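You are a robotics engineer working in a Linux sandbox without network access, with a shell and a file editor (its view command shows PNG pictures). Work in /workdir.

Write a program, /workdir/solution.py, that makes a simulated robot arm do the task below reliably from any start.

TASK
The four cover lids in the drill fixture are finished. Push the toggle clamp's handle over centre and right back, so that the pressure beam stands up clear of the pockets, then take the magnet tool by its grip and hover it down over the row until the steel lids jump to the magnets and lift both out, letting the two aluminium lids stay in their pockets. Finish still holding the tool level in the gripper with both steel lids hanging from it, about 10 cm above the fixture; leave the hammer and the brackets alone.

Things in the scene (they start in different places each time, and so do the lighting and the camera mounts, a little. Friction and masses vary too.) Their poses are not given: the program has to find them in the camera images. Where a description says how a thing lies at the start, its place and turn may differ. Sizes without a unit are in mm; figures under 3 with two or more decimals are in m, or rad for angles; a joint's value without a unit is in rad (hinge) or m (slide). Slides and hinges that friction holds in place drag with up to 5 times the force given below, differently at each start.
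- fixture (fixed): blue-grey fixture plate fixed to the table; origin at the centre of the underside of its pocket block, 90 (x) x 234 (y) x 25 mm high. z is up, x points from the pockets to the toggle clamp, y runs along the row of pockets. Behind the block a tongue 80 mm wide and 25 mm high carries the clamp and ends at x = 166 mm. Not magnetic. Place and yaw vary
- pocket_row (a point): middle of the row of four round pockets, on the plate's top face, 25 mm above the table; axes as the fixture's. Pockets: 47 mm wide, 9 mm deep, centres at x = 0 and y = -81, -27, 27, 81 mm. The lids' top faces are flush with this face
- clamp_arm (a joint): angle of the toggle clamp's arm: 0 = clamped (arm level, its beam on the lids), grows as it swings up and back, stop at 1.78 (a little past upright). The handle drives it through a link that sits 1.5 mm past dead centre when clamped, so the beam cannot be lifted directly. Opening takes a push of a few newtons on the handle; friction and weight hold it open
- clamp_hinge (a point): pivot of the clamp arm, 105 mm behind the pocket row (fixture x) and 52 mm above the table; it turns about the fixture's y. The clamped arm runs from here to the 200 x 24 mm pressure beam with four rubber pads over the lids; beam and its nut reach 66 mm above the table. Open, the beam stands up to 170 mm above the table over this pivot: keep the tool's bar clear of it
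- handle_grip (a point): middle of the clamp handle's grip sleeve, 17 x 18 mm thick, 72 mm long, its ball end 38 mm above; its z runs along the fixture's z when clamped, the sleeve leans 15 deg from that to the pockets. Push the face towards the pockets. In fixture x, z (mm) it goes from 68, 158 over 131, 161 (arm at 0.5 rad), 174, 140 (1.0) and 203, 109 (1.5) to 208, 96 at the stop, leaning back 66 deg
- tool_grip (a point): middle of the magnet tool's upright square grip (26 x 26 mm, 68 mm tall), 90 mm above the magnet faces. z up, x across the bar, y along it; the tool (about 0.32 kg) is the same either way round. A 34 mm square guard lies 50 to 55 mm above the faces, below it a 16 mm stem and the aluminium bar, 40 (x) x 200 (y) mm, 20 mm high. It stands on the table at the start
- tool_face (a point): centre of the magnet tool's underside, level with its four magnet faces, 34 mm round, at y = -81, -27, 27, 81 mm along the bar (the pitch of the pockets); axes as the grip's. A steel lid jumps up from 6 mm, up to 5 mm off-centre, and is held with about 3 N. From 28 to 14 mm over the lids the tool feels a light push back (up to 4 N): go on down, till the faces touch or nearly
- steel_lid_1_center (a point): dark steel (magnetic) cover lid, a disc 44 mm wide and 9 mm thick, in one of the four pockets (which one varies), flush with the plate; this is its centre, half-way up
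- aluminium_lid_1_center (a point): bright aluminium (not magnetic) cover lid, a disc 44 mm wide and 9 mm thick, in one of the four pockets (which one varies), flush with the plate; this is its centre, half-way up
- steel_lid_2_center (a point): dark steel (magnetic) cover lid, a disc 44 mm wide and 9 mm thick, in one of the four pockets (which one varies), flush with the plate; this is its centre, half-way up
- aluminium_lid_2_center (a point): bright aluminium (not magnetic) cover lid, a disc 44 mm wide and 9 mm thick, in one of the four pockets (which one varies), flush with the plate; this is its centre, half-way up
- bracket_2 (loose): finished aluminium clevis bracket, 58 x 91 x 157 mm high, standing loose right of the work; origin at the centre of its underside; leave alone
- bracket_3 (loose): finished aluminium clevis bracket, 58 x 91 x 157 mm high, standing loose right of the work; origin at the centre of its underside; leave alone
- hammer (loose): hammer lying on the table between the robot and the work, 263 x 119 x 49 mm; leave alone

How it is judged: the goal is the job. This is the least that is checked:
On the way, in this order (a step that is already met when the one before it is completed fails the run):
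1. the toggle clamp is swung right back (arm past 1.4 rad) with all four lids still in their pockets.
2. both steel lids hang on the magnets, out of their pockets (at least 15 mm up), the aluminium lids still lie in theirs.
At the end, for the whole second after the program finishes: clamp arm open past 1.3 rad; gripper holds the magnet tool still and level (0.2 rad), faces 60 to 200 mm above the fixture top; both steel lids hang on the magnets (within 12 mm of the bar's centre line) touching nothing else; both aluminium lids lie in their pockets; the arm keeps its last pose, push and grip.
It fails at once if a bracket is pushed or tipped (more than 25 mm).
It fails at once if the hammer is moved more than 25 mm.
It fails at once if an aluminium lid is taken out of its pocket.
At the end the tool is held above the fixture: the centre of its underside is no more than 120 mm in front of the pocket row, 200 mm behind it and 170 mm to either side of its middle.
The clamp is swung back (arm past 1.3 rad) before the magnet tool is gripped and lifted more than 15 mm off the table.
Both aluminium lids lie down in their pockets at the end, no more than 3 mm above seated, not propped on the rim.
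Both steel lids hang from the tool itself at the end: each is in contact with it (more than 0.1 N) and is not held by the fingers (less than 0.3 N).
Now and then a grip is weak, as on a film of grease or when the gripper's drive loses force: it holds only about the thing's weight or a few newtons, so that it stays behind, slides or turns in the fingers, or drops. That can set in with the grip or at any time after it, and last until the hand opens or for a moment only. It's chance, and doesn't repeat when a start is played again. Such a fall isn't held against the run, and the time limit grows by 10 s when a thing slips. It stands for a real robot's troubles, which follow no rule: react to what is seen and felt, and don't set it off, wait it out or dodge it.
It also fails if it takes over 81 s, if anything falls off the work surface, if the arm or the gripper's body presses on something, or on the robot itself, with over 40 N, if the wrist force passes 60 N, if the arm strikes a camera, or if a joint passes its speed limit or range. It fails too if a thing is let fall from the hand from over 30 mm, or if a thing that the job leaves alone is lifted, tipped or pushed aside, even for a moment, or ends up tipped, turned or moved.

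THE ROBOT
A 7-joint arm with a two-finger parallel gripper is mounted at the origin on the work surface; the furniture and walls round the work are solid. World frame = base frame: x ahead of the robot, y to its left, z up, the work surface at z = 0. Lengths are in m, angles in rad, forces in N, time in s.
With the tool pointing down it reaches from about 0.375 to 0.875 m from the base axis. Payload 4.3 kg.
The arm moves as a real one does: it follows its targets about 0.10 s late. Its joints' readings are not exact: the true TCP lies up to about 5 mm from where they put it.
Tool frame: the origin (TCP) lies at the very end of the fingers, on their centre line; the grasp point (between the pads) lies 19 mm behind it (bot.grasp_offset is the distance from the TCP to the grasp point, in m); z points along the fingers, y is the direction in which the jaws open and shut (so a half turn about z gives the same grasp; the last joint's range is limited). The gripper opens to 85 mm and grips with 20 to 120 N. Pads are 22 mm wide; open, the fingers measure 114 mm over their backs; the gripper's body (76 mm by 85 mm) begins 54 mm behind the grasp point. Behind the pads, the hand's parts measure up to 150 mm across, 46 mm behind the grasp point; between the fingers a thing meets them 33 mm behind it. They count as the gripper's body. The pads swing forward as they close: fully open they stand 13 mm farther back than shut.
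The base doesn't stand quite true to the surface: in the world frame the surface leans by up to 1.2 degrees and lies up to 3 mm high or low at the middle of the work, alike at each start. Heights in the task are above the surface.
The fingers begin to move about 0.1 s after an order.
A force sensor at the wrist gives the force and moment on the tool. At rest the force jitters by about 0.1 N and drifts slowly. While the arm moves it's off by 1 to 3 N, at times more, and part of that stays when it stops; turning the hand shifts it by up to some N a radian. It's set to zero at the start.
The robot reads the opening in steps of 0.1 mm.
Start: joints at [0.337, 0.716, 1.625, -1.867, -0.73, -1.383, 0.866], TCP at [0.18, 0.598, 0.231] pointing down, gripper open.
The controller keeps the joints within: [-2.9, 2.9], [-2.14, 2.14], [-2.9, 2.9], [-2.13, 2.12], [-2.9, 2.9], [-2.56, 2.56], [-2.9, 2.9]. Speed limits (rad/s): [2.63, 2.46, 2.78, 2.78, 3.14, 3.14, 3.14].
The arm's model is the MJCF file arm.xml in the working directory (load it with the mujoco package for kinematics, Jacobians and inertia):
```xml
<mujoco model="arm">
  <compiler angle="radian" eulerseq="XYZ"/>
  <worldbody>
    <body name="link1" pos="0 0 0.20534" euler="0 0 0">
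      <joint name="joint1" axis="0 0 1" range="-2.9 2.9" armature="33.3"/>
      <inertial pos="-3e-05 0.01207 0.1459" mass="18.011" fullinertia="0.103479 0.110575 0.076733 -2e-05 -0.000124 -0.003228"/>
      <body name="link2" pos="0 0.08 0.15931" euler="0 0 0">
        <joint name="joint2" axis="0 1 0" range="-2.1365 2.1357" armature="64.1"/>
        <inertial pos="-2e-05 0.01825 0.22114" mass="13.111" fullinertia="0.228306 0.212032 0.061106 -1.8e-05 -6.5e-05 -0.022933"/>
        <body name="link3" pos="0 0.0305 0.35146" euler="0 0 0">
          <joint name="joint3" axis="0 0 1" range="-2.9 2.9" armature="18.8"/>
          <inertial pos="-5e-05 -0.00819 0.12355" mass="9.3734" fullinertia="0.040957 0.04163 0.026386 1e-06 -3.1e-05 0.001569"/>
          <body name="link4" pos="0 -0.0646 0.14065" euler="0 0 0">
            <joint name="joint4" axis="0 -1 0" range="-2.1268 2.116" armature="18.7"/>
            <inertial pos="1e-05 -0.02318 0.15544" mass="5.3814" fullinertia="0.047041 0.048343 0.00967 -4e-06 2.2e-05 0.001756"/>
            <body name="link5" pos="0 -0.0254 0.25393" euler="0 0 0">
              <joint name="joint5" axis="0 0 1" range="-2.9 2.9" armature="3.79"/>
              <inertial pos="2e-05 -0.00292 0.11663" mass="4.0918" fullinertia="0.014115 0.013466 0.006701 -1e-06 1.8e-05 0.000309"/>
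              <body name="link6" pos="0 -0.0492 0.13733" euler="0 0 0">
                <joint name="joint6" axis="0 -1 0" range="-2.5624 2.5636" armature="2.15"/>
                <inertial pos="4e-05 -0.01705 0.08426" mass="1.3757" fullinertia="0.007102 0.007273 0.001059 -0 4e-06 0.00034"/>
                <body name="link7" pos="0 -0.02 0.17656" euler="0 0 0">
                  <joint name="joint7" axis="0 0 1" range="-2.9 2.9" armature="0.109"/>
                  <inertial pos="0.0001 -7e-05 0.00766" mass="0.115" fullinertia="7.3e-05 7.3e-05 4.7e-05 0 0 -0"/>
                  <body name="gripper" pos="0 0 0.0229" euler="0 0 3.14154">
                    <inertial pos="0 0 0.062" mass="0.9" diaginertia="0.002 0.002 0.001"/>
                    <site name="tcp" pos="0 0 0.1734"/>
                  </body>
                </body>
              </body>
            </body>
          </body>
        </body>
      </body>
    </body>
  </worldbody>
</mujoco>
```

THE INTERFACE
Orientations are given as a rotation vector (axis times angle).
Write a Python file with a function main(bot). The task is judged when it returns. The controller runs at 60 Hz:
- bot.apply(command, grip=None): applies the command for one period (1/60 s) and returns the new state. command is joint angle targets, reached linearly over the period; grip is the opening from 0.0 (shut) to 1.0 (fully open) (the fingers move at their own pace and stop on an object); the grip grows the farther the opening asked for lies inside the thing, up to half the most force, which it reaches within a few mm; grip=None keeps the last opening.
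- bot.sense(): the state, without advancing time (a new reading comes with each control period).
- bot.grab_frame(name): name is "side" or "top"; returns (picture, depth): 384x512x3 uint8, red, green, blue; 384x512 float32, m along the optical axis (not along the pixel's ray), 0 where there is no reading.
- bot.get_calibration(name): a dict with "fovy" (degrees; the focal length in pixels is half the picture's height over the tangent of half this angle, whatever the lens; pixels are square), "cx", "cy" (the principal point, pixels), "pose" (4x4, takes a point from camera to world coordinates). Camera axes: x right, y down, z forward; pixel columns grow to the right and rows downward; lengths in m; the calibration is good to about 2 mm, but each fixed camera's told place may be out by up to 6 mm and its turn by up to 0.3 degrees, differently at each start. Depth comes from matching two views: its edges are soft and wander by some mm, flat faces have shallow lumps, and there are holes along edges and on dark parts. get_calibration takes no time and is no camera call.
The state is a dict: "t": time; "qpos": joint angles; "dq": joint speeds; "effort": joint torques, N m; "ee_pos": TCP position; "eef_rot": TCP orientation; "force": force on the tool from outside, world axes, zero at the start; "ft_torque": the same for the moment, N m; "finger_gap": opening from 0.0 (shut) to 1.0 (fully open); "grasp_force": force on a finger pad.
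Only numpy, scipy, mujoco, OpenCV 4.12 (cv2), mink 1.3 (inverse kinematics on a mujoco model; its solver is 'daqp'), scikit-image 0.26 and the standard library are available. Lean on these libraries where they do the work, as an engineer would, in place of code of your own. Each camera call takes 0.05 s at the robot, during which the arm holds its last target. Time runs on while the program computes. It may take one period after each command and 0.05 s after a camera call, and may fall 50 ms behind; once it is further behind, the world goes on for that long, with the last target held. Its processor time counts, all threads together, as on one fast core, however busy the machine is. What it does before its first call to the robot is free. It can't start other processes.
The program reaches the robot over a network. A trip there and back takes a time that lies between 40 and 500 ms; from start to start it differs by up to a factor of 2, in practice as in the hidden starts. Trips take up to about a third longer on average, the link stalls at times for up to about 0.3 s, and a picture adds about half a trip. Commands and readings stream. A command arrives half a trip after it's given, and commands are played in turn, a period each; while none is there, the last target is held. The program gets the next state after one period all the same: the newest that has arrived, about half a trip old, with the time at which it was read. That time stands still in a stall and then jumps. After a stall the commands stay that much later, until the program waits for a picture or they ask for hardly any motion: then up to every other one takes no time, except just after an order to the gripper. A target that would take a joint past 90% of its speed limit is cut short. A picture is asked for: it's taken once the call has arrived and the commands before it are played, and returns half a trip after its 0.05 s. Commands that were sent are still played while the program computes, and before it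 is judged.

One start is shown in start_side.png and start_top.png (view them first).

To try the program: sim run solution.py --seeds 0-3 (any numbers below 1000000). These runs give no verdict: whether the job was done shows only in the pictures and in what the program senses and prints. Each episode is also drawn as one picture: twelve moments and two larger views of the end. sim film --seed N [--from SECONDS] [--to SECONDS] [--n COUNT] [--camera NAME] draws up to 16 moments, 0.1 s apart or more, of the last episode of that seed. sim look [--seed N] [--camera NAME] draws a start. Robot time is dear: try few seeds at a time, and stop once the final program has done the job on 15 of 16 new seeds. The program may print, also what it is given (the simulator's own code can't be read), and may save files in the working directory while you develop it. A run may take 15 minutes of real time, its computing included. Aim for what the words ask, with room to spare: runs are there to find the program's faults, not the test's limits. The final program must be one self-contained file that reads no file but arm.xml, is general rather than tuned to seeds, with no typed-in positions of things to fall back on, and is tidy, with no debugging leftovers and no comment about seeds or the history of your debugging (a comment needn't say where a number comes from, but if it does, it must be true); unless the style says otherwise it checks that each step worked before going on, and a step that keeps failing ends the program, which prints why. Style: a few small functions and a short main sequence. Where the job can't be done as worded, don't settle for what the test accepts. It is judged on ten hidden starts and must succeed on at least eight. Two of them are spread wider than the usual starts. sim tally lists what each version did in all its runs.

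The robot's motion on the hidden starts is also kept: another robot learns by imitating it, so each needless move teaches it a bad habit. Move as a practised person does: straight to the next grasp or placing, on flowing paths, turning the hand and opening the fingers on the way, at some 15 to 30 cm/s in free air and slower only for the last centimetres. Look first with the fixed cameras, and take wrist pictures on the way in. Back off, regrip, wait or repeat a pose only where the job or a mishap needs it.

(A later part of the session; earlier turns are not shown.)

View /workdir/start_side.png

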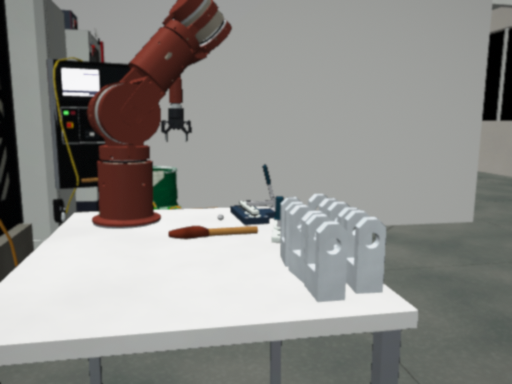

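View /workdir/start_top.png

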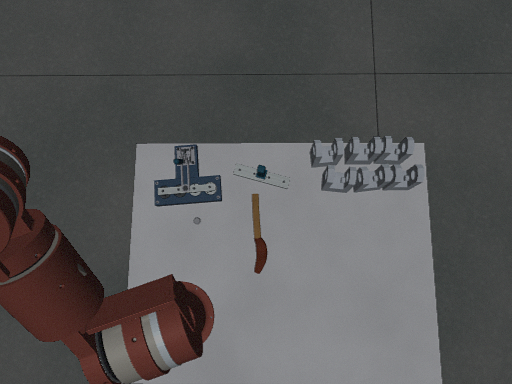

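View /workdir/pics/film_10_1.png

```bash
cd /workdir; cat > lg.py <<'E'
import pickle,sys,numpy as np,cv2
np.set_printoptions(precision=1,suppress=True,linewidth=200,floatmode='fixed')
S,C,F=pickle.load(open('data/r_%s.pkl'%sys.argv[1],'rb'))
a,b,n=float(sys.argv[2]),float(sys.argv[3]),int(sys.argv[4])
import mujoco
m=mujoco.MjModel.from_xml_path('arm.xml'); d=mujoco.MjData(m)
for i in range(0,len(S),n):
    s=S[i]
    if a<=s['t']<=b:
        d.qpos[:]=C[i][0]; mujoco.mj_kinematics(m,d)
        print('%.2f'%s['t'],d.site_xpos[0]*1000,s['ee_pos']*1000,'F',s['force'],'M',s['ft_torque']*100,'%.1f %.1f'%(s['finger_gap']*85,s['grasp_force']))
E
cat > fr.py <<'E'
import pickle,sys,numpy as np,cv2
rows=[]
for a in sys.argv[1:]:
    S,C,F=pickle.load(open('data/r_%s.pkl'%a,'rb'))
    ims=[cv2.resize(cv2.convertScaleAbs(f[2][0][120:240,130:310,::-1],alpha=1.5),None,fx=3.5,fy=3.5,interpolation=cv2.INTER_CUBIC) if f[0]=='top' else cv2.resize(f[2][0][130:250,170:350,::-1],None,fx=3.5,fy=3.5) for f in F[1:]]
    while len(ims)%3: ims.append(ims[0]*0)
    rows+=[np.hstack(ims[i:i+3]) for i in range(0,len(ims),3)]
cv2.imwrite('a.png',np.vstack(rows))
E
python lg.py 66879 0 22 8; python lg.py 44585 3 22 8; python fr.py 66879 44585
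```

View /workdir/a.png

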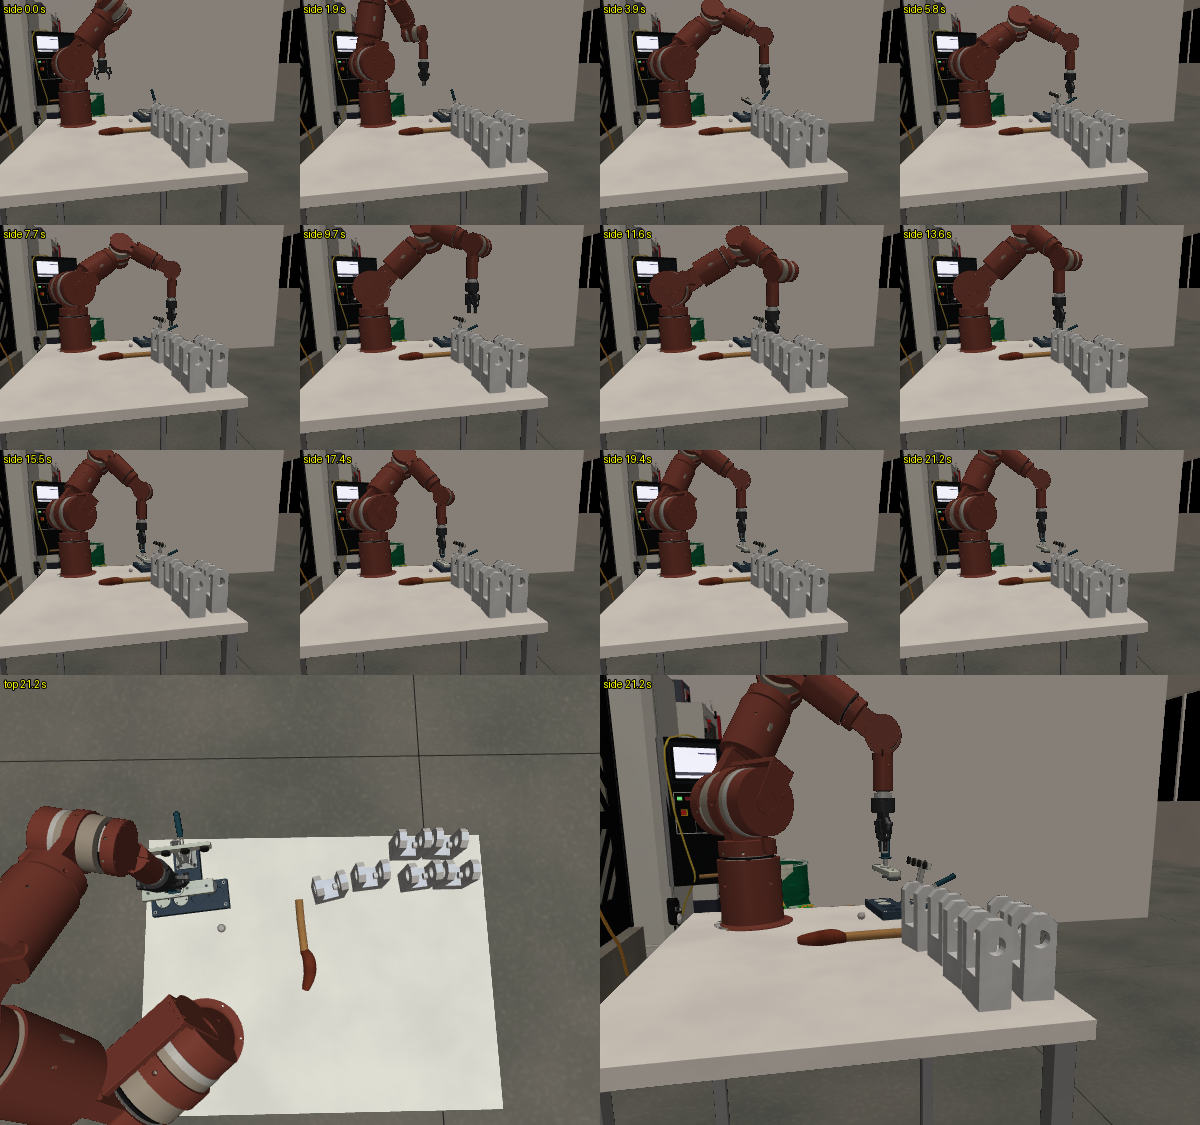

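```text
0.25 [180.4 598.2 231.0] [180.3 598.2 230.9] F [-0.0  0.0 -0.1] M [-0.0  0.6 -0.9] 85.0 0.0
0.39 [180.9 597.2 230.8] [180.3 598.3 230.9] F [-0.7 -0.3  0.1] M [-2.6  3.9 -0.8] 85.0 0.0
0.53 [188.5 583.3 229.8] [178.6 600.7 231.0] F [-0.2  0.9  0.1] M [3.5 1.2 1.0] 85.0 0.0
0.66 [205.0 553.3 227.5] [181.0 595.5 230.8] F [0.2 1.1 0.0] M [ 4.2 -1.5  2.3] 85.0 0.0
0.79 [222.5 520.4 224.8] [187.7 577.5 227.0] F [-1.1  1.5 -0.2] M [ 7.6  5.8 -0.6] 70.6 0.0
0.91 [239.6 487.4 222.0] [208.3 544.9 225.7] F [-0.2  1.0 -1.0] M [-2.0 -3.9  2.5] 53.9 0.0
1.05 [256.3 454.1 219.1] [232.6 507.0 227.1] F [-1.0 -0.3  1.3] M [-1.7 -1.7  0.2] 32.1 0.0
1.18 [272.6 420.6 216.0] [249.3 476.5 225.0] F [-1.3 -0.3 -1.2] M [-0.6 -0.7 -1.1] 12.2 0.0
1.32 [288.4 387.0 212.8] [265.9 441.0 220.2] F [0.1 0.3 0.5] M [ 0.7 -0.1 -1.7] 8.5 0.0
1.46 [303.7 353.1 209.4] [281.4 407.0 216.5] F [ 0.2  1.2 -1.0] M [-1.9 -2.5  0.3] 8.5 0.0
1.59 [318.6 319.1 205.9] [296.6 373.0 213.3] F [-1.3  1.3 -1.2] M [-2.2 -0.3  0.9] 8.5 0.0
1.73 [332.8 284.8 202.1] [309.7 342.7 210.1] F [-1.4  0.0 -0.2] M [ 0.7  0.0 -0.6] 8.5 0.0
1.86 [346.5 250.3 198.1] [322.4 311.7 207.2] F [-1.0  1.0  2.4] M [ 1.7 -0.3  1.9] 8.5 0.0
1.99 [359.6 215.5 193.8] [337.0 276.3 204.2] F [-0.9  0.1  0.1] M [-2.3 -2.2  1.4] 8.5 0.0
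2.12 [372.2 180.7 189.3] [349.9 242.3 200.0] F [-1.3  1.2  0.2] M [ 0.1 -2.4  0.9] 8.5 0.0
2.26 [384.4 145.7 184.4] [361.5 209.6 195.4] F [ 0.5  1.2 -0.2] M [-0.2  0.3  0.1] 8.5 0.0
2.39 [396.8 110.9 179.1] [370.6 174.3 189.5] F [-0.7  1.4  0.8] M [4.5 3.3 1.5] 8.5 0.0
2.52 [412.0  77.9 173.3] [381.2 138.1 184.6] F [-1.1  0.3  1.5] M [-3.3 -2.3 -0.1] 8.5 0.0
2.65 [434.4  57.7 169.3] [394.6 102.5 179.7] F [-0.6  0.1  0.9] M [-3.2  0.2  0.4] 8.5 0.0
2.79 [456.0  55.3 169.1] [412.5  70.0 173.5] F [-1.4 -0.2  1.0] M [-4.4  0.5  0.8] 8.5 0.0
2.92 [474.5  57.3 170.7] [434.4  50.8 169.8] F [-1.7 -1.3  0.0] M [-9.3 -0.1  1.3] 8.5 0.0
3.06 [492.9  59.2 173.2] [458.2  49.6 169.5] F [-1.0 -0.6 -0.5] M [-3.7 -3.4 -0.1] 8.5 0.0
3.17 [511.3  61.2 174.9] [473.4  52.6 170.5] F [-1.9  0.1  1.0] M [-4.3 12.2 -1.1] 8.5 0.4
3.32 [529.7  63.2 173.9] [493.0  54.0 172.3] F [-4.2 -2.2  3.2] M [-40.7  44.1  -2.1] 8.5 1.7
3.46 [547.7  65.2 169.7] [512.1  58.0 174.5] F [-4.2 -2.2 -1.5] M [-43.1  60.2  -4.1] 8.5 1.5
3.59 [564.7  67.2 162.6] [530.9  60.6 175.3] F [-4.7 -0.2 -2.9] M [-7.1 72.9 -2.2] 8.5 1.5
3.73 [580.7  69.1 153.3] [549.5  62.4 171.2] F [-2.5  1.2  5.0] M [ 7.1 35.2 -0.4] 8.5 2.1
3.85 [595.5  70.9 142.2] [565.8  64.1 164.0] F [-1.8  0.5  5.3] M [-1.8 16.5 -1.3] 8.5 2.0
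3.99 [606.8  72.3 131.5] [582.7  66.0 153.6] F [-2.2  0.5  5.4] M [ 3.1  0.7 -0.8] 8.5 1.9
4.12 [610.3  72.7 127.7] [596.6  67.6 143.2] F [-0.3  0.4  5.0] M [ 7.6 -4.9 -0.3] 8.5 1.7
4.26 [610.4  72.7 127.5] [608.0  69.4 131.4] F [ 0.1 -2.0  3.0] M [-32.6 -17.0  -1.4] 8.5 1.2
4.39 [610.4  72.7 127.5] [610.2  70.8 126.3] F [-1.1 -1.0  1.6] M [-25.5  -7.4  -1.2] 8.5 0.9
4.53 [610.4  72.7 127.5] [609.9  71.5 126.8] F [-0.9  0.1 -0.2] M [-0.4  0.1  0.6] 8.5 0.0
4.64 [610.4  72.7 127.5] [610.1  71.7 127.6] F [-1.0 -0.1  0.1] M [-0.9 -1.1 -1.0] 8.5 0.0
4.78 [610.4  72.7 127.5] [610.1  71.9 127.7] F [-1.2  0.1  0.1] M [-0.7 -0.2  1.0] 8.5 0.0
4.92 [610.5  72.7 127.4] [610.1  72.0 127.7] F [-1.1  0.1  0.1] M [-1.3 -0.6  0.0] 8.5 0.0
5.05 [611.0  72.8 126.6] [610.1  72.2 127.7] F [-1.2  0.1  0.2] M [-0.2 -2.0  0.0] 8.5 0.0
5.18 [611.7  72.9 125.4] [610.2  72.5 127.6] F [-1.2  0.2  0.4] M [-1.0  0.8 -0.6] 8.5 0.0
5.33 [612.5  73.0 124.3] [611.7  73.6 128.0] F [-1.3  0.3  0.5] M [-1.6 -1.5  0.3] 8.5 0.0
5.46 [613.2  73.1 123.2] [612.4  74.1 126.8] F [-0.2 -0.5  3.5] M [-11.2 -22.1   0.2] 8.5 1.1
5.58 [613.9  73.2 122.1] [612.5  74.4 124.5] F [-0.1 -0.3  2.8] M [-11.4 -16.4  -0.5] 8.5 1.0
5.70 [614.6  73.3 121.0] [612.6  74.7 122.8] F [-0.6 -0.7  2.6] M [-15.6 -17.5  -1.0] 8.5 1.0
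5.86 [615.3  73.4 119.8] [613.3  74.8 121.5] F [-0.6  0.8  2.7] M [ 15.8 -12.0   0.3] 8.5 1.0
5.98 [616.0  73.5 118.7] [613.9  74.5 120.5] F [-2.3  1.6  1.9] M [31.4  9.3 -0.1] 8.5 0.9
6.11 [616.7  73.6 117.6] [614.5  74.1 119.4] F [-2.4  2.1  1.6] M [32.8 22.6  0.1] 8.5 0.9
6.25 [617.2  73.7 116.3] [615.7  73.8 118.1] F [-2.8  1.8  1.4] M [26.1 25.1 -1.3] 8.5 0.8
6.38 [617.7  73.7 115.1] [616.5  73.8 117.0] F [-3.0  1.5  1.0] M [22.3 27.6 -3.0] 8.5 0.8
6.52 [618.3  73.8 113.9] [617.1  73.9 115.9] F [-2.5  1.2  1.1] M [21.1 27.1 -0.6] 8.5 0.8
6.66 [618.8  73.9 112.7] [617.9  74.0 114.6] F [-2.0  1.5  1.4] M [24.1 17.5 -0.4] 8.5 0.8
6.78 [619.4  74.0 111.5] [618.5  74.1 113.5] F [-1.6  1.7  1.7] M [26.7  6.2 -0.8] 8.5 0.8
6.92 [619.9  74.1 110.3] [619.1  74.1 112.3] F [-1.0  1.7  1.8] M [24.6 -3.4  1.1] 8.5 0.8
7.06 [620.4  74.1 109.0] [619.6  74.2 111.0] F [-0.1  0.9  2.0] M [ 15.1 -12.5  -0.0] 8.5 0.8
7.19 [621.0  74.2 107.8] [620.1  74.2 109.8] F [-0.5  0.6  2.0] M [ 10.9 -15.5   0.3] 8.5 0.8
7.30 [621.5  74.3 106.6] [620.6  74.3 108.8] F [-0.4  0.1  1.9] M [  4.3 -19.2   0.8] 8.5 0.7
7.46 [622.0  74.4 105.4] [621.2  74.4 107.3] F [-0.4  0.0  2.3] M [ -0.0 -19.6  -0.4] 8.5 0.7
7.59 [622.6  74.5 104.2] [621.7  74.5 106.1] F [-0.4 -0.0  2.0] M [ -4.8 -19.1   1.7] 8.5 0.7
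7.72 [623.1  74.5 102.9] [622.3  74.5 105.0] F [-0.8 -0.4 10.4] M [-12.1  -5.1  -1.3] 8.5 4.7
8.11 [623.2  74.5 102.8] [623.5  74.6 103.1] F [-4.6 -1.2 26.1] M [-34.3  62.8  -3.5] 8.5 12.7
8.24 [622.8  72.5 110.6] [623.5  74.6 103.1] F [-4.7 -1.2 26.1] M [-32.0  63.8  -2.3] 8.5 12.7
8.38 [620.0  59.9 135.7] [623.5  74.6 103.2] F [-6.0 -0.3 24.4] M [-17.0  90.9  -3.0] 8.5 12.2
8.51 [613.6  34.6 160.9] [621.9  71.3 111.1] F [-0.7  1.2 -1.7] M [ 6.3 -2.2 -0.1] 8.5 0.0
8.64 [605.5   3.3 178.8] [619.3  55.0 139.2] F [-1.8  0.7 -0.3] M [ 1.4  1.8 -0.6] 8.5 0.0
8.78 [596.6 -30.5 191.7] [619.1  29.3 169.6] F [0.1 0.5 0.9] M [ 2.4 -4.7 -0.3] 8.5 0.0
8.91 [587.3 -65.4 201.0] [609.7  -4.8 186.9] F [-2.3 -0.3 -0.7] M [-1.1  0.3 -0.9] 19.2 0.0
9.04 [ 577.7 -100.9  207.3] [599.3 -40.1 197.2] F [-0.5 -0.3 -0.4] M [ 0.5 -2.1  2.1] 39.1 0.0
9.18 [ 568.0 -136.7  210.8] [590.0 -75.7 205.2] F [-0.6  0.6  0.1] M [-0.5  0.1  0.2] 58.9 0.0
9.32 [ 558.2 -172.7  211.5] [ 579.8 -114.0  210.9] F [-0.7  0.2 -0.0] M [-0.3 -1.5 -0.4] 68.0 0.0
9.44 [ 548.4 -208.5  209.1] [ 570.6 -148.0  213.4] F [-1.0  0.4  1.3] M [-1.2 -1.6  2.2] 68.0 0.0
9.58 [ 538.6 -243.9  202.7] [ 558.7 -186.5  213.5] F [-1.2  1.3  1.6] M [-3.2 -3.2 -0.2] 68.0 0.0
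9.69 [ 529.2 -277.3  190.1] [ 547.6 -216.0  211.2] F [-0.1  0.3  0.9] M [-1.6 -0.9  1.1] 68.0 0.0
9.85 [ 521.4 -304.0  167.8] [ 533.0 -257.0  202.3] F [-1.1 -0.2  1.1] M [-1.0  0.8 -0.5] 68.0 0.0
9.98 [ 517.4 -316.1  139.7] [ 524.9 -289.4  187.1] F [-0.7  0.1  0.1] M [-5.7 -1.7  0.2] 68.0 0.0
10.12 [ 516.6 -317.5  117.9] [ 519.4 -313.6  162.3] F [-1.1 -1.1  1.0] M [-7.6  1.8  1.0] 68.0 0.0
10.25 [ 516.2 -317.2   99.2] [ 519.0 -321.9  134.9] F [-0.5 -0.6  0.5] M [-7.2 -2.4  1.2] 68.0 0.0
10.38 [ 515.9 -316.9   81.0] [ 515.8 -319.8  112.4] F [-0.8 -0.0  0.0] M [ 1.0 -0.6 -0.1] 68.0 0.0
10.52 [ 515.7 -316.7   69.7] [ 515.8 -317.6   94.3] F [-0.6 -0.7 -0.3] M [-1.5 -0.5  0.3] 68.0 0.0
10.63 [ 515.6 -316.7   68.0] [ 516.7 -316.7   79.0] F [-0.6 -0.1 -0.8] M [-1.0 -1.2  0.8] 68.0 0.0
11.00 [ 515.6 -316.7   68.0] [ 515.2 -316.2   66.7] F [-0.7 -0.0  0.1] M [ 0.1 -2.7  1.3] 68.0 0.0
11.13 [ 515.6 -316.7   68.0] [ 515.7 -316.3   67.7] F [-0.7  0.2 -0.3] M [-0.2  0.2 -1.0] 65.6 0.0
11.27 [ 515.6 -316.7   68.0] [ 515.9 -316.4   68.0] F [ 0.5 -5.8  2.2] M [-83.3 -20.6  -2.8] 46.2 0.1
11.38 [ 515.6 -316.7   68.0] [ 516.0 -316.4   68.0] F [-0.4 -1.3  1.1] M [-28.8  -6.1   0.1] 29.9 0.6
11.53 [ 515.6 -316.7   68.0] [ 516.0 -316.6   68.2] F [0.0 0.5 2.1] M [-46.9 -27.4   6.3] 25.2 58.8
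11.67 [ 515.6 -316.7   68.0] [ 516.0 -316.6   68.2] F [0.0 0.2 1.5] M [-44.5 -26.4   5.4] 25.2 58.8
11.80 [ 515.6 -316.7   68.0] [ 516.0 -316.6   68.2] F [0.0 0.2 1.6] M [-45.8 -26.3   5.9] 25.2 58.8
11.93 [ 515.6 -316.7   68.0] [ 516.0 -316.6   68.2] F [0.0 0.2 1.6] M [-45.8 -24.2   5.5] 25.2 58.8
12.06 [ 515.6 -316.7   68.0] [ 516.0 -316.6   68.2] F [-0.0  0.1  1.7] M [-50.1 -25.4   7.3] 25.2 58.8
12.41 [ 515.7 -316.7   68.0] [ 516.1 -316.6   68.2] F [-0.9 -1.4  1.7] M [-87.8  -4.5  -1.8] 25.2 58.8
12.56 [ 515.7 -316.8   72.1] [ 516.1 -316.6   68.2] F [-0.8 -1.4  1.6] M [-86.0  -5.2  -1.6] 25.2 58.8
12.69 [ 516.0 -317.0   86.7] [ 516.2 -316.5   68.5] F [-1.2 -0.1 -3.6] M [-13.9   6.2  -1.1] 25.2 59.0
12.82 [ 516.3 -317.3  105.3] [ 516.6 -316.8   73.0] F [ 0.1 -0.1 -5.4] M [-5.2 -8.2 -0.6] 25.2 59.1
12.95 [ 514.6 -313.1  121.7] [ 511.8 -316.1   89.6] F [-1.4  0.5 -4.0] M [ 1.0 11.6  0.5] 25.2 59.1
13.08 [ 504.5 -290.4  129.1] [ 515.1 -317.4  112.1] F [-0.9  1.0 -3.8] M [-3.0 -3.0  1.7] 25.2 59.1
13.22 [ 489.4 -256.9  131.1] [ 517.2 -314.1  128.6] F [ 1.5 -3.1 -2.5] M [-38.8 -19.5   0.7] 25.2 59.0
13.35 [ 474.0 -222.9  132.9] [ 506.3 -287.7  133.5] F [ 0.5 -1.2 -4.2] M [-13.8 -10.4  -1.3] 25.2 59.0
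13.48 [ 458.7 -189.0  134.7] [ 487.2 -249.9  133.7] F [-2.5 -0.4 -4.3] M [ 4.4  6.2 -0.3] 25.2 59.0
13.62 [ 444.8 -154.6  136.2] [ 471.0 -212.1  136.0] F [-0.7 -0.1 -4.2] M [-1.5  1.6  0.0] 25.2 59.1
13.76 [ 436.9 -118.5  136.0] [ 456.8 -178.4  138.0] F [-0.2 -0.2 -4.0] M [-2.1  1.4  1.5] 25.2 59.1
13.89 [432.7 -81.5 134.8] [ 443.4 -143.4  139.0] F [-1.7 -1.3 -4.3] M [-3.1  8.7 -0.8] 25.2 59.1
14.03 [428.6 -44.4 133.6] [ 436.6 -106.8  138.7] F [-1.9 -0.1 -4.7] M [ 2.2  2.5 -1.7] 25.2 59.4
14.16 [424.6  -7.3 132.3] [433.2 -70.1 137.3] F [-0.5  0.7 -3.0] M [-0.5 -1.8 -0.9] 25.2 59.4
14.28 [420.7  28.4 131.2] [429.0 -36.0 135.9] F [-1.7 -0.3 -3.7] M [-2.0  2.7 -2.0] 25.2 59.4
14.43 [418.4  49.1 130.5] [424.4   3.5 134.5] F [-0.8  0.2 -4.5] M [-0.1  1.2  1.3] 25.2 59.4
14.56 [418.1  51.8 130.4] [420.7  37.7 133.5] F [-1.5  2.4 -5.0] M [16.9  3.3  0.6] 25.2 59.4
14.68 [418.1  51.8 130.4] [419.4  53.8 133.2] F [-0.9  2.1 -4.3] M [22.1  3.4 -1.5] 25.2 59.4
15.03 [418.1  51.8 130.4] [418.5  51.0 131.3] F [-1.0 -0.3 -4.2] M [-2.8  1.4 -1.5] 25.2 59.4
15.18 [418.1  51.8 130.4] [418.3  50.7 130.6] F [-1.2 -0.2 -4.2] M [-1.8 -0.5 -0.5] 25.2 59.4
15.30 [418.1  51.8 130.4] [418.4  50.7 130.5] F [-1.2 -0.0 -4.3] M [-0.5  1.1 -1.0] 25.2 59.4
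15.44 [418.1  51.8 130.2] [418.4  50.8 130.5] F [-1.0 -0.1 -4.1] M [-1.2  0.4 -2.0] 25.2 59.4
15.53 [418.1  51.9 127.4] [418.5  50.8 130.5] F [-1.1 -0.1 -4.2] M [-1.2 -0.1 -1.0] 25.2 59.4
15.71 [418.0  52.0 121.2] [418.4  50.9 130.0] F [-1.3 -0.0 -4.4] M [-0.1 -1.2 -0.8] 25.2 59.4
15.83 [417.8  52.1 114.6] [418.2  51.3 128.0] F [-1.3 -0.1 -4.1] M [-3.7  3.4  0.3] 25.2 59.4
15.97 [417.7  52.2 109.3] [418.4  52.3 121.6] F [-1.1 -0.3 -0.4] M [-22.1  -3.5   0.3] 25.2 59.9
16.10 [417.7  52.2 107.0] [417.7  52.0 114.4] F [-1.0 -0.3  0.7] M [-27.8 -17.2   2.6] 25.2 60.1
16.24 [417.7  52.2 105.6] [417.1  51.6 108.2] F [-0.4  0.7 -3.5] M [ -5.5 -18.2   4.3] 25.2 59.5
16.38 [417.6  52.2 104.3] [417.1  51.7 106.2] F [-0.9 -0.3 -4.6] M [-7.9 -5.2  0.2] 25.2 59.3
16.51 [417.6  52.3 103.0] [417.8  52.3 105.9] F [-1.5 -0.1 -4.8] M [0.0 4.8 0.0] 25.2 59.3
16.64 [417.6  52.3 101.6] [418.0  52.6 104.9] F [-1.1  0.3 -5.0] M [ 6.0  4.2 -2.0] 25.2 59.2
16.75 [417.6  52.3 100.3] [417.7  52.4 103.5] F [-1.4  0.9 -2.6] M [21.7  5.7 -1.8] 25.2 59.5
16.90 [417.5  52.3  99.0] [417.5  52.2 101.6] F [-1.0  0.1 -5.6] M [ 6.2  1.9 -1.5] 25.2 59.3
17.04 [417.5  52.3  97.6] [417.5  52.2 100.2] F [-1.2 -0.0 -5.4] M [ 6.0  1.4 -0.5] 25.2 59.3
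17.16 [417.5  52.4  96.3] [417.6  52.3  99.1] F [-1.1  0.5 -5.3] M [ 6.3  1.7 -0.6] 25.2 59.3
17.58 [417.5  52.4  95.3] [417.9  52.4  95.4] F [-0.8  1.4  7.8] M [17.2 -3.2  1.2] 25.2 61.8
17.71 [417.5  52.4  95.9] [417.9  52.4  95.3] F [-0.4  1.9  6.5] M [ 26.9 -10.3  -1.4] 25.2 61.8
17.85 [417.6  52.3 101.2] [417.9  52.4  95.3] F [-0.3  2.0  6.6] M [ 28.4 -10.1  -0.6] 25.2 61.8
17.98 [417.8  52.1 111.3] [417.9  52.4  95.5] F [-1.3  0.7 -6.1] M [11.3  4.1 -1.2] 25.2 60.1
18.12 [418.0  52.0 122.1] [417.1  49.0 102.1] F [ 0.2  1.7 -6.6] M [72.1 -9.8  0.2] 25.2 59.9
18.25 [418.2  51.8 135.4] [414.7  48.8 114.7] F [-1.1  0.1 -5.1] M [ 5.5  7.4 -0.2] 25.2 59.8
18.38 [418.6  51.5 153.0] [415.8  50.6 127.6] F [-1.1  0.2 -5.5] M [ 9.4  5.5 -1.1] 25.2 59.8
18.51 [418.9  51.2 171.7] [417.4  51.1 141.5] F [-1.5  0.4 -5.3] M [ 5.7  3.9 -0.5] 25.2 59.8
18.64 [419.2  50.9 189.5] [418.0  51.1 157.6] F [-0.8 -0.1 -5.3] M [ 8.0 -0.3  0.4] 25.2 59.8
18.78 [419.4  50.8 199.2] [418.0  50.7 177.5] F [-2.2  0.8 -5.0] M [5.0 3.5 2.8] 25.2 59.8
18.92 [419.4  50.8 200.4] [419.3  50.9 194.9] F [-1.1 -0.1 -4.4] M [ 4.3  4.3 -0.9] 25.2 59.9
19.05 [419.4  50.8 200.4] [421.0  51.6 202.4] F [-0.8  0.2 -4.9] M [10.1 -2.0 -1.9] 25.2 59.9
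19.18 [419.4  50.8 200.4] [420.6  51.4 201.7] F [-1.3 -0.2 -5.5] M [6.1 3.8 0.3] 25.2 59.8
19.32 [419.4  50.8 200.4] [420.0  51.1 200.4] F [-0.7 -0.0 -5.7] M [5.3 3.8 1.7] 25.2 59.8
3.15 [505.8  42.0 169.6] [454.8  45.0 167.3] F [ 1.0 -2.4 -0.7] M [-13.6  -2.8   1.0] 8.5 0.0
3.27 [524.1  39.8 171.8] [476.4  39.3 167.0] F [-0.5 -1.2  0.5] M [ 0.1  8.5 -1.5] 8.5 0.1
3.42 [542.6  37.6 171.8] [495.4  37.4 167.7] F [-4.8 -0.2  5.6] M [19.6 77.9  1.3] 8.5 2.6
3.54 [560.7  35.5 168.7] [510.8  36.8 168.9] F [-2.8 -4.7 -0.6] M [-57.8  65.5  -2.1] 8.5 1.9
3.67 [578.1  33.5 162.4] [529.1  36.0 172.2] F [-4.5 -2.1 -3.2] M [-13.6  89.7  -1.1] 8.5 2.0
3.82 [594.5  31.6 153.7] [549.5  33.8 172.9] F [-2.8 -0.6 -2.2] M [12.2 91.8  0.2] 8.5 1.9
3.94 [609.7  29.9 143.2] [566.7  31.7 168.6] F [-3.0  1.5  1.8] M [42.6 63.2  2.5] 8.5 2.3
4.08 [622.8  28.4 131.6] [585.4  29.6 160.6] F [0.0 0.5 5.9] M [48.6 20.7  0.6] 8.5 2.5
4.21 [629.0  27.7 125.1] [600.2  28.0 151.6] F [-0.6  2.1  3.2] M [68.8 41.2  1.3] 8.5 2.1
4.33 [629.6  27.7 124.4] [612.7  26.6 141.6] F [-4.4  0.6  0.6] M [31.4 90.1  3.7] 8.5 1.8
4.48 [629.6  27.7 124.4] [626.9  25.6 127.4] F [-2.3 -2.7  0.8] M [-37.3  67.1   0.8] 8.5 1.6
4.62 [629.6  27.7 124.4] [630.0  25.7 122.5] F [ 0.7 -3.6  2.9] M [-48.3  -8.7  -2.1] 8.5 1.5
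4.75 [629.6  27.7 124.4] [629.9  26.3 123.7] F [ 0.9 -1.6  0.0] M [-5.6 -4.1 -1.7] 8.5 0.0
4.88 [629.6  27.7 124.4] [630.4  26.7 125.0] F [ 1.0 -1.6 -0.2] M [-5.3 -3.2 -0.4] 8.5 0.0
5.02 [629.6  27.7 124.3] [630.5  27.0 125.1] F [ 1.0 -1.4 -0.3] M [-5.0 -4.8  0.2] 8.5 0.0
5.13 [630.0  27.6 123.8] [630.3  27.1 125.1] F [ 0.7 -1.5 -0.5] M [-4.9 -6.2 -1.8] 8.5 0.0
5.25 [630.6  27.6 122.7] [630.1  27.2 125.1] F [ 0.8 -1.6 -0.2] M [-5.3 -4.2 -1.2] 8.5 0.0
5.42 [631.4  27.5 121.6] [630.1  27.2 125.1] F [ 0.9 -1.5 -0.2] M [-4.5 -4.0 -2.3] 8.5 0.0
5.55 [632.1  27.4 120.5] [630.2  27.7 125.0] F [ 1.0 -1.4  0.1] M [-3.3 -6.1 -0.7] 8.5 0.0
5.67 [632.8  27.3 119.3] [629.7  27.7 123.3] F [ 1.4 -1.5  0.2] M [-5.3 -5.4  0.0] 8.5 0.0
5.82 [633.5  27.3 118.2] [629.8  27.9 120.8] F [ 0.9 -4.4  3.9] M [-63.3  -2.6  -1.8] 8.5 1.7
5.94 [634.2  27.2 117.1] [631.0  28.5 119.5] F [-1.0 -4.4  2.2] M [-64.6  42.6  -1.7] 8.5 1.6
6.08 [634.9  27.1 116.0] [631.9  29.2 118.4] F [-1.2 -4.0  2.2] M [-65.8  39.3  -4.1] 8.5 1.6
6.21 [635.6  27.0 114.8] [632.6  29.3 117.6] F [-2.4 -2.7  1.6] M [-29.5  63.4  -2.3] 8.5 1.5
6.35 [636.2  27.0 113.6] [633.9  28.6 116.5] F [-2.3  1.0  1.8] M [39.4 61.0 -1.0] 8.5 1.5
6.47 [636.7  26.9 112.4] [635.0  27.8 115.5] F [-1.7  1.8  2.2] M [52.7 43.6  0.6] 8.5 1.6
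6.61 [637.2  26.9 111.2] [635.9  27.3 114.3] F [-1.2  2.0  2.3] M [59.4 35.1 -0.7] 8.5 1.6
6.75 [637.8  26.8 109.9] [636.5  27.1 113.0] F [-0.2  2.5  2.9] M [66.7 18.2  0.3] 8.5 1.7
6.88 [638.3  26.8 108.7] [637.1  27.0 111.9] F [0.1 2.7 3.3] M [69.5 11.9 -0.9] 8.5 1.7
7.02 [638.8  26.7 107.5] [637.7  27.0 110.6] F [0.5 2.8 3.4] M [76.4 -0.6  0.6] 8.5 1.8
7.15 [639.4  26.7 106.3] [638.2  26.8 109.4] F [1.0 2.6 4.1] M [68.0 -5.1  0.3] 8.5 1.8
7.28 [639.9  26.6 105.1] [638.7  26.7 108.2] F [1.5 2.5 3.8] M [ 67.7 -14.1  -0.9] 8.5 1.9
7.42 [640.5  26.6 103.9] [639.3  26.7 107.0] F [ 0.8  2.5 10.6] M [73.4 -7.4 -0.6] 8.5 5.1
7.94 [640.5  26.5 104.0] [640.9  26.6 104.5] F [-3.5  2.9 29.9] M [77.7 84.6  0.5] 8.5 15.0
8.08 [639.8  23.8 114.0] [640.9  26.6 104.5] F [-3.4  2.9 29.9] M [77.8 83.6  0.7] 8.5 15.0
8.20 [635.5   9.7 140.3] [640.9  26.6 104.5] F [-3.4  2.9 29.9] M [76.5 82.3 -0.1] 8.5 15.0
8.35 [627.0 -16.3 164.4] [640.4  26.2 106.5] F [-12.6   8.0   7.0] M [185.7 256.9   3.7] 8.5 6.4
8.46 [616.5 -47.5 181.5] [637.5  19.0 120.5] F [ 0.7 -0.6 -1.1] M [ 0.7 -9.8 -3.1] 8.5 0.0
8.62 [605.2 -80.8 193.6] [635.0  -5.6 157.4] F [ 1.8 -2.1 -0.2] M [-3.2 -8.7  0.3] 8.5 0.0
8.75 [ 593.5 -115.1  202.3] [626.4 -36.8 180.2] F [ 2.5 -0.8  0.9] M [-4.2 -7.2 -2.8] 11.0 0.0
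8.85 [ 581.5 -150.0  208.0] [616.2 -62.9 190.0] F [ 0.0 -0.9 -0.7] M [-4.6 -3.5 -2.6] 25.5 0.0
9.01 [ 569.3 -185.1  211.0] [ 603.2 -100.4  200.1] F [ 1.3 -1.3  0.9] M [-5.4 -5.2 -2.0] 49.0 0.0
9.14 [ 557.1 -220.3  211.2] [ 591.8 -134.1  206.5] F [ 1.9 -1.5  0.8] M [-4.9 -7.2 -2.3] 67.4 0.0
9.28 [ 544.8 -255.4  208.3] [ 578.6 -172.1  211.1] F [ 1.5 -1.8 -0.1] M [-5.8 -4.4 -0.7] 68.0 0.0
9.42 [ 532.7 -289.8  201.1] [ 566.0 -207.7  212.5] F [ 1.2 -1.7  0.6] M [-6.2 -6.8 -2.1] 68.0 0.0
9.55 [ 521.1 -322.1  187.6] [ 551.5 -243.0  211.8] F [ 1.6 -1.4 -0.3] M [-6.7 -4.0 -1.9] 68.0 0.0
9.68 [ 511.8 -347.2  164.3] [ 535.4 -276.5  206.9] F [ 1.4 -2.3  0.4] M [-8.6 -3.4 -0.5] 68.0 0.0
9.82 [ 507.5 -357.7  136.5] [ 524.7 -303.8  198.6] F [ 1.5 -1.0 -0.1] M [-3.4 -5.4 -1.2] 68.0 0.0
9.95 [ 506.7 -358.7  115.2] [ 515.0 -334.8  182.2] F [ 0.6 -1.6 -0.0] M [-11.7  -5.3  -1.7] 68.0 0.0
10.07 [ 506.3 -358.5   96.6] [ 508.8 -355.1  159.7] F [ 0.7 -1.7 -0.9] M [-13.1  -1.8  -0.9] 68.0 0.0
10.21 [ 506.0 -358.3   78.6] [ 508.0 -362.7  129.7] F [ 0.5 -1.2 -0.7] M [-7.6 -6.1 -1.2] 68.0 0.0
10.33 [ 505.8 -358.2   68.3] [ 504.9 -360.1  108.3] F [ 1.3 -1.7 -0.9] M [-4.2 -2.5 -2.6] 68.0 0.0
10.48 [ 505.8 -358.2   67.0] [ 506.3 -358.2   88.9] F [ 1.5 -1.4  0.2] M [-5.4 -5.4 -0.3] 68.0 0.0
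10.97 [ 505.8 -358.2   67.0] [ 505.7 -357.1   65.6] F [ 1.2 -1.5 -0.1] M [-5.6 -5.0 -3.0] 68.0 0.0
11.07 [ 505.8 -358.2   67.0] [ 506.0 -357.3   66.4] F [ 1.0 -1.4 -0.5] M [-7.5 -4.0 -2.1] 68.0 0.0
11.24 [ 505.8 -358.2   67.0] [ 505.9 -357.9   67.1] F [ 0.9 -1.6 -0.6] M [-7.1 -7.0 -1.3] 57.5 0.0
11.38 [ 505.8 -358.2   67.0] [ 505.9 -357.9   67.1] F [ 0.8 -1.7 -0.6] M [-6.5 -6.3 -1.8] 37.5 0.0
11.52 [ 505.8 -358.2   67.0] [ 505.9 -358.0   67.2] F [ 1.8 -0.5  2.2] M [ 17.4 -24.4  -1.9] 25.2 58.9
11.62 [ 505.8 -358.2   67.0] [ 505.9 -358.0   67.3] F [ 1.0 -1.4 -1.7] M [  3.3 -12.2  -1.7] 25.2 58.9
11.78 [ 505.8 -358.2   67.0] [ 505.9 -358.0   67.3] F [ 1.2 -1.4 -1.8] M [  1.5 -12.0  -1.5] 25.2 58.9
11.91 [ 505.8 -358.2   67.0] [ 505.9 -358.0   67.3] F [ 1.0 -1.4 -1.8] M [  0.7 -12.9  -2.9] 25.2 58.9
12.05 [ 505.8 -358.2   67.0] [ 506.0 -358.0   67.2] F [-0.2 -2.2  1.7] M [-20.2  18.2   1.5] 25.2 59.3
12.50 [ 505.8 -358.2   67.2] [ 506.0 -358.0   67.2] F [-0.1 -2.3  1.7] M [-20.1  16.4   1.3] 25.2 59.3
12.65 [ 505.9 -358.3   72.4] [ 506.0 -358.0   67.2] F [-0.1 -2.2  1.8] M [-20.2  19.0  -0.0] 25.2 59.3
12.79 [ 506.2 -358.4   88.0] [ 506.0 -358.0   67.3] F [-0.0 -2.0  0.5] M [-16.5  14.8   0.2] 25.2 59.2
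12.89 [ 506.5 -358.6  106.6] [ 506.6 -358.0   68.3] F [ 0.6 -1.7 -4.2] M [-8.0 -6.8  0.8] 25.2 59.0
13.05 [ 504.1 -352.6  122.2] [ 504.1 -357.6   79.3] F [ 1.0 -1.7 -4.4] M [-5.8 -2.7 -1.4] 25.2 59.0
13.19 [ 493.1 -327.5  128.2] [ 503.9 -358.1  101.6] F [ 0.9 -1.2 -3.2] M [-5.1 -4.6  0.7] 25.2 59.0
13.32 [ 478.2 -293.6  129.8] [ 506.8 -359.0  122.1] F [ 1.4 -2.8 -2.7] M [-14.6  -8.2  -2.9] 25.2 59.0
13.46 [ 463.1 -259.5  131.3] [ 503.0 -345.3  131.7] F [ 1.9 -2.5 -1.7] M [-23.0 -16.9  -2.2] 25.2 59.0
13.57 [ 448.1 -225.4  132.8] [ 488.9 -316.3  131.8] F [ 1.4 -2.1 -4.2] M [-14.0 -10.0  -1.4] 25.2 59.0
13.69 [ 433.0 -191.2  134.3] [ 472.8 -282.4  132.3] F [ 0.8 -0.5 -3.9] M [-1.9 -2.7 -2.9] 25.2 59.0
13.86 [ 420.2 -156.8  135.4] [ 455.7 -239.2  135.0] F [ 0.5 -1.2 -3.4] M [-6.3 -7.9  0.2] 25.2 59.0
13.99 [ 417.7 -120.8  134.9] [ 441.0 -205.2  136.3] F [ 0.1 -1.1 -2.1] M [-6.4 -6.8  0.2] 25.2 59.0
14.12 [421.7 -83.8 133.5] [ 426.1 -170.7  137.5] F [ 0.7 -1.0 -3.3] M [-7.8 -2.3 -0.7] 25.2 59.0
14.25 [426.0 -46.7 131.9] [ 417.6 -137.2  138.2] F [ 0.6 -1.7 -3.8] M [-8.2  5.5 -1.5] 25.2 59.0
14.39 [430.4  -9.7 130.4] [419.9 -98.6 137.5] F [ 1.2 -2.0 -3.5] M [-6.1 -5.4 -2.1] 25.2 59.0
14.50 [434.7  26.2 128.9] [424.9 -69.2 136.6] F [ 1.5 -0.7 -2.8] M [-7.8 -5.5 -1.4] 25.2 59.0
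14.65 [437.2  47.5 128.0] [430.0 -26.8 135.3] F [ 1.1 -1.5 -3.1] M [-3.1 -9.4 -1.8] 25.2 59.0
14.78 [437.5  50.5 127.9] [430.5   7.0 132.7] F [ 0.9 -1.4 -2.3] M [-2.9 -1.4 -2.4] 25.2 59.0
14.93 [437.5  50.5 127.9] [435.2  40.8 130.6] F [ 1.3 -0.4 -4.3] M [ 12.5 -10.9  -0.1] 25.2 59.0
15.40 [437.5  50.5 127.9] [437.7  49.4 128.4] F [ 1.0 -1.6 -3.5] M [-5.2 -7.5 -3.6] 25.2 59.0
15.55 [437.5  50.5 127.9] [437.6  49.4 128.1] F [ 0.9 -1.8 -3.7] M [-4.9 -5.8 -1.6] 25.2 59.0
15.68 [437.5  50.5 127.9] [437.6  49.4 128.0] F [ 1.2 -1.6 -3.7] M [-4.3 -7.7 -1.5] 25.2 59.0
15.82 [437.5  50.5 127.7] [437.6  49.4 127.9] F [ 1.1 -1.5 -3.7] M [-5.1 -7.8 -3.2] 25.2 59.0
15.96 [437.5  50.5 124.9] [437.4  49.5 127.9] F [ 1.1 -1.3 -3.7] M [-6.3 -6.9 -2.3] 25.2 59.0
16.10 [437.4  50.6 118.7] [437.3  49.6 127.9] F [ 1.3 -1.4 -3.4] M [-5.5 -5.7 -2.7] 25.2 59.0
16.23 [437.2  50.7 112.1] [437.0  50.5 126.6] F [ 1.3 -1.6 -3.3] M [-5.9 -8.7 -0.9] 25.2 59.0
16.37 [437.1  50.7 106.8] [437.8  51.7 121.6] F [-0.2 -1.8  0.6] M [-0.6 22.1 -1.0] 25.2 59.5
16.49 [437.1  50.8 104.5] [439.6  51.5 115.6] F [-0.3 -0.9  3.3] M [ 1.5 41.8 -2.8] 25.2 59.7
16.62 [437.1  50.8 103.1] [438.7  51.1 108.9] F [ 0.4 -0.5 -2.2] M [10.7 10.0 -1.9] 25.2 59.4
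16.76 [437.0  50.8 101.8] [437.0  50.3 105.5] F [ 0.8 -1.2 -3.7] M [-7.0 -8.6  1.0] 25.2 59.1
16.89 [437.0  50.8 100.5] [437.3  50.7 104.2] F [ 1.4 -1.7 -4.2] M [-9.7 -4.9 -2.2] 25.2 59.0
17.02 [437.0  50.8  99.1] [437.6  50.9 103.3] F [ 0.9 -1.6 -4.3] M [-6.2 -2.7 -1.1] 25.2 59.0
17.16 [437.0  50.8  97.8] [437.3  50.9 101.8] F [ 0.7 -1.7 -1.9] M [-4.7 -4.5 -1.0] 25.2 60.0
17.28 [436.9  50.9  96.5] [437.1  50.7 100.3] F [ 1.0 -1.4 -5.0] M [-4.5 -6.3 -2.2] 25.2 59.6
17.43 [436.9  50.9  95.1] [437.0  50.7  98.7] F [ 1.0 -1.8 -5.3] M [-9.0 -7.8 -1.1] 25.2 59.6
17.57 [436.9  50.9  93.8] [437.0  50.7  97.4] F [ 0.8 -2.1 -3.1] M [ 1.3 -5.4 -2.0] 25.2 59.9
```

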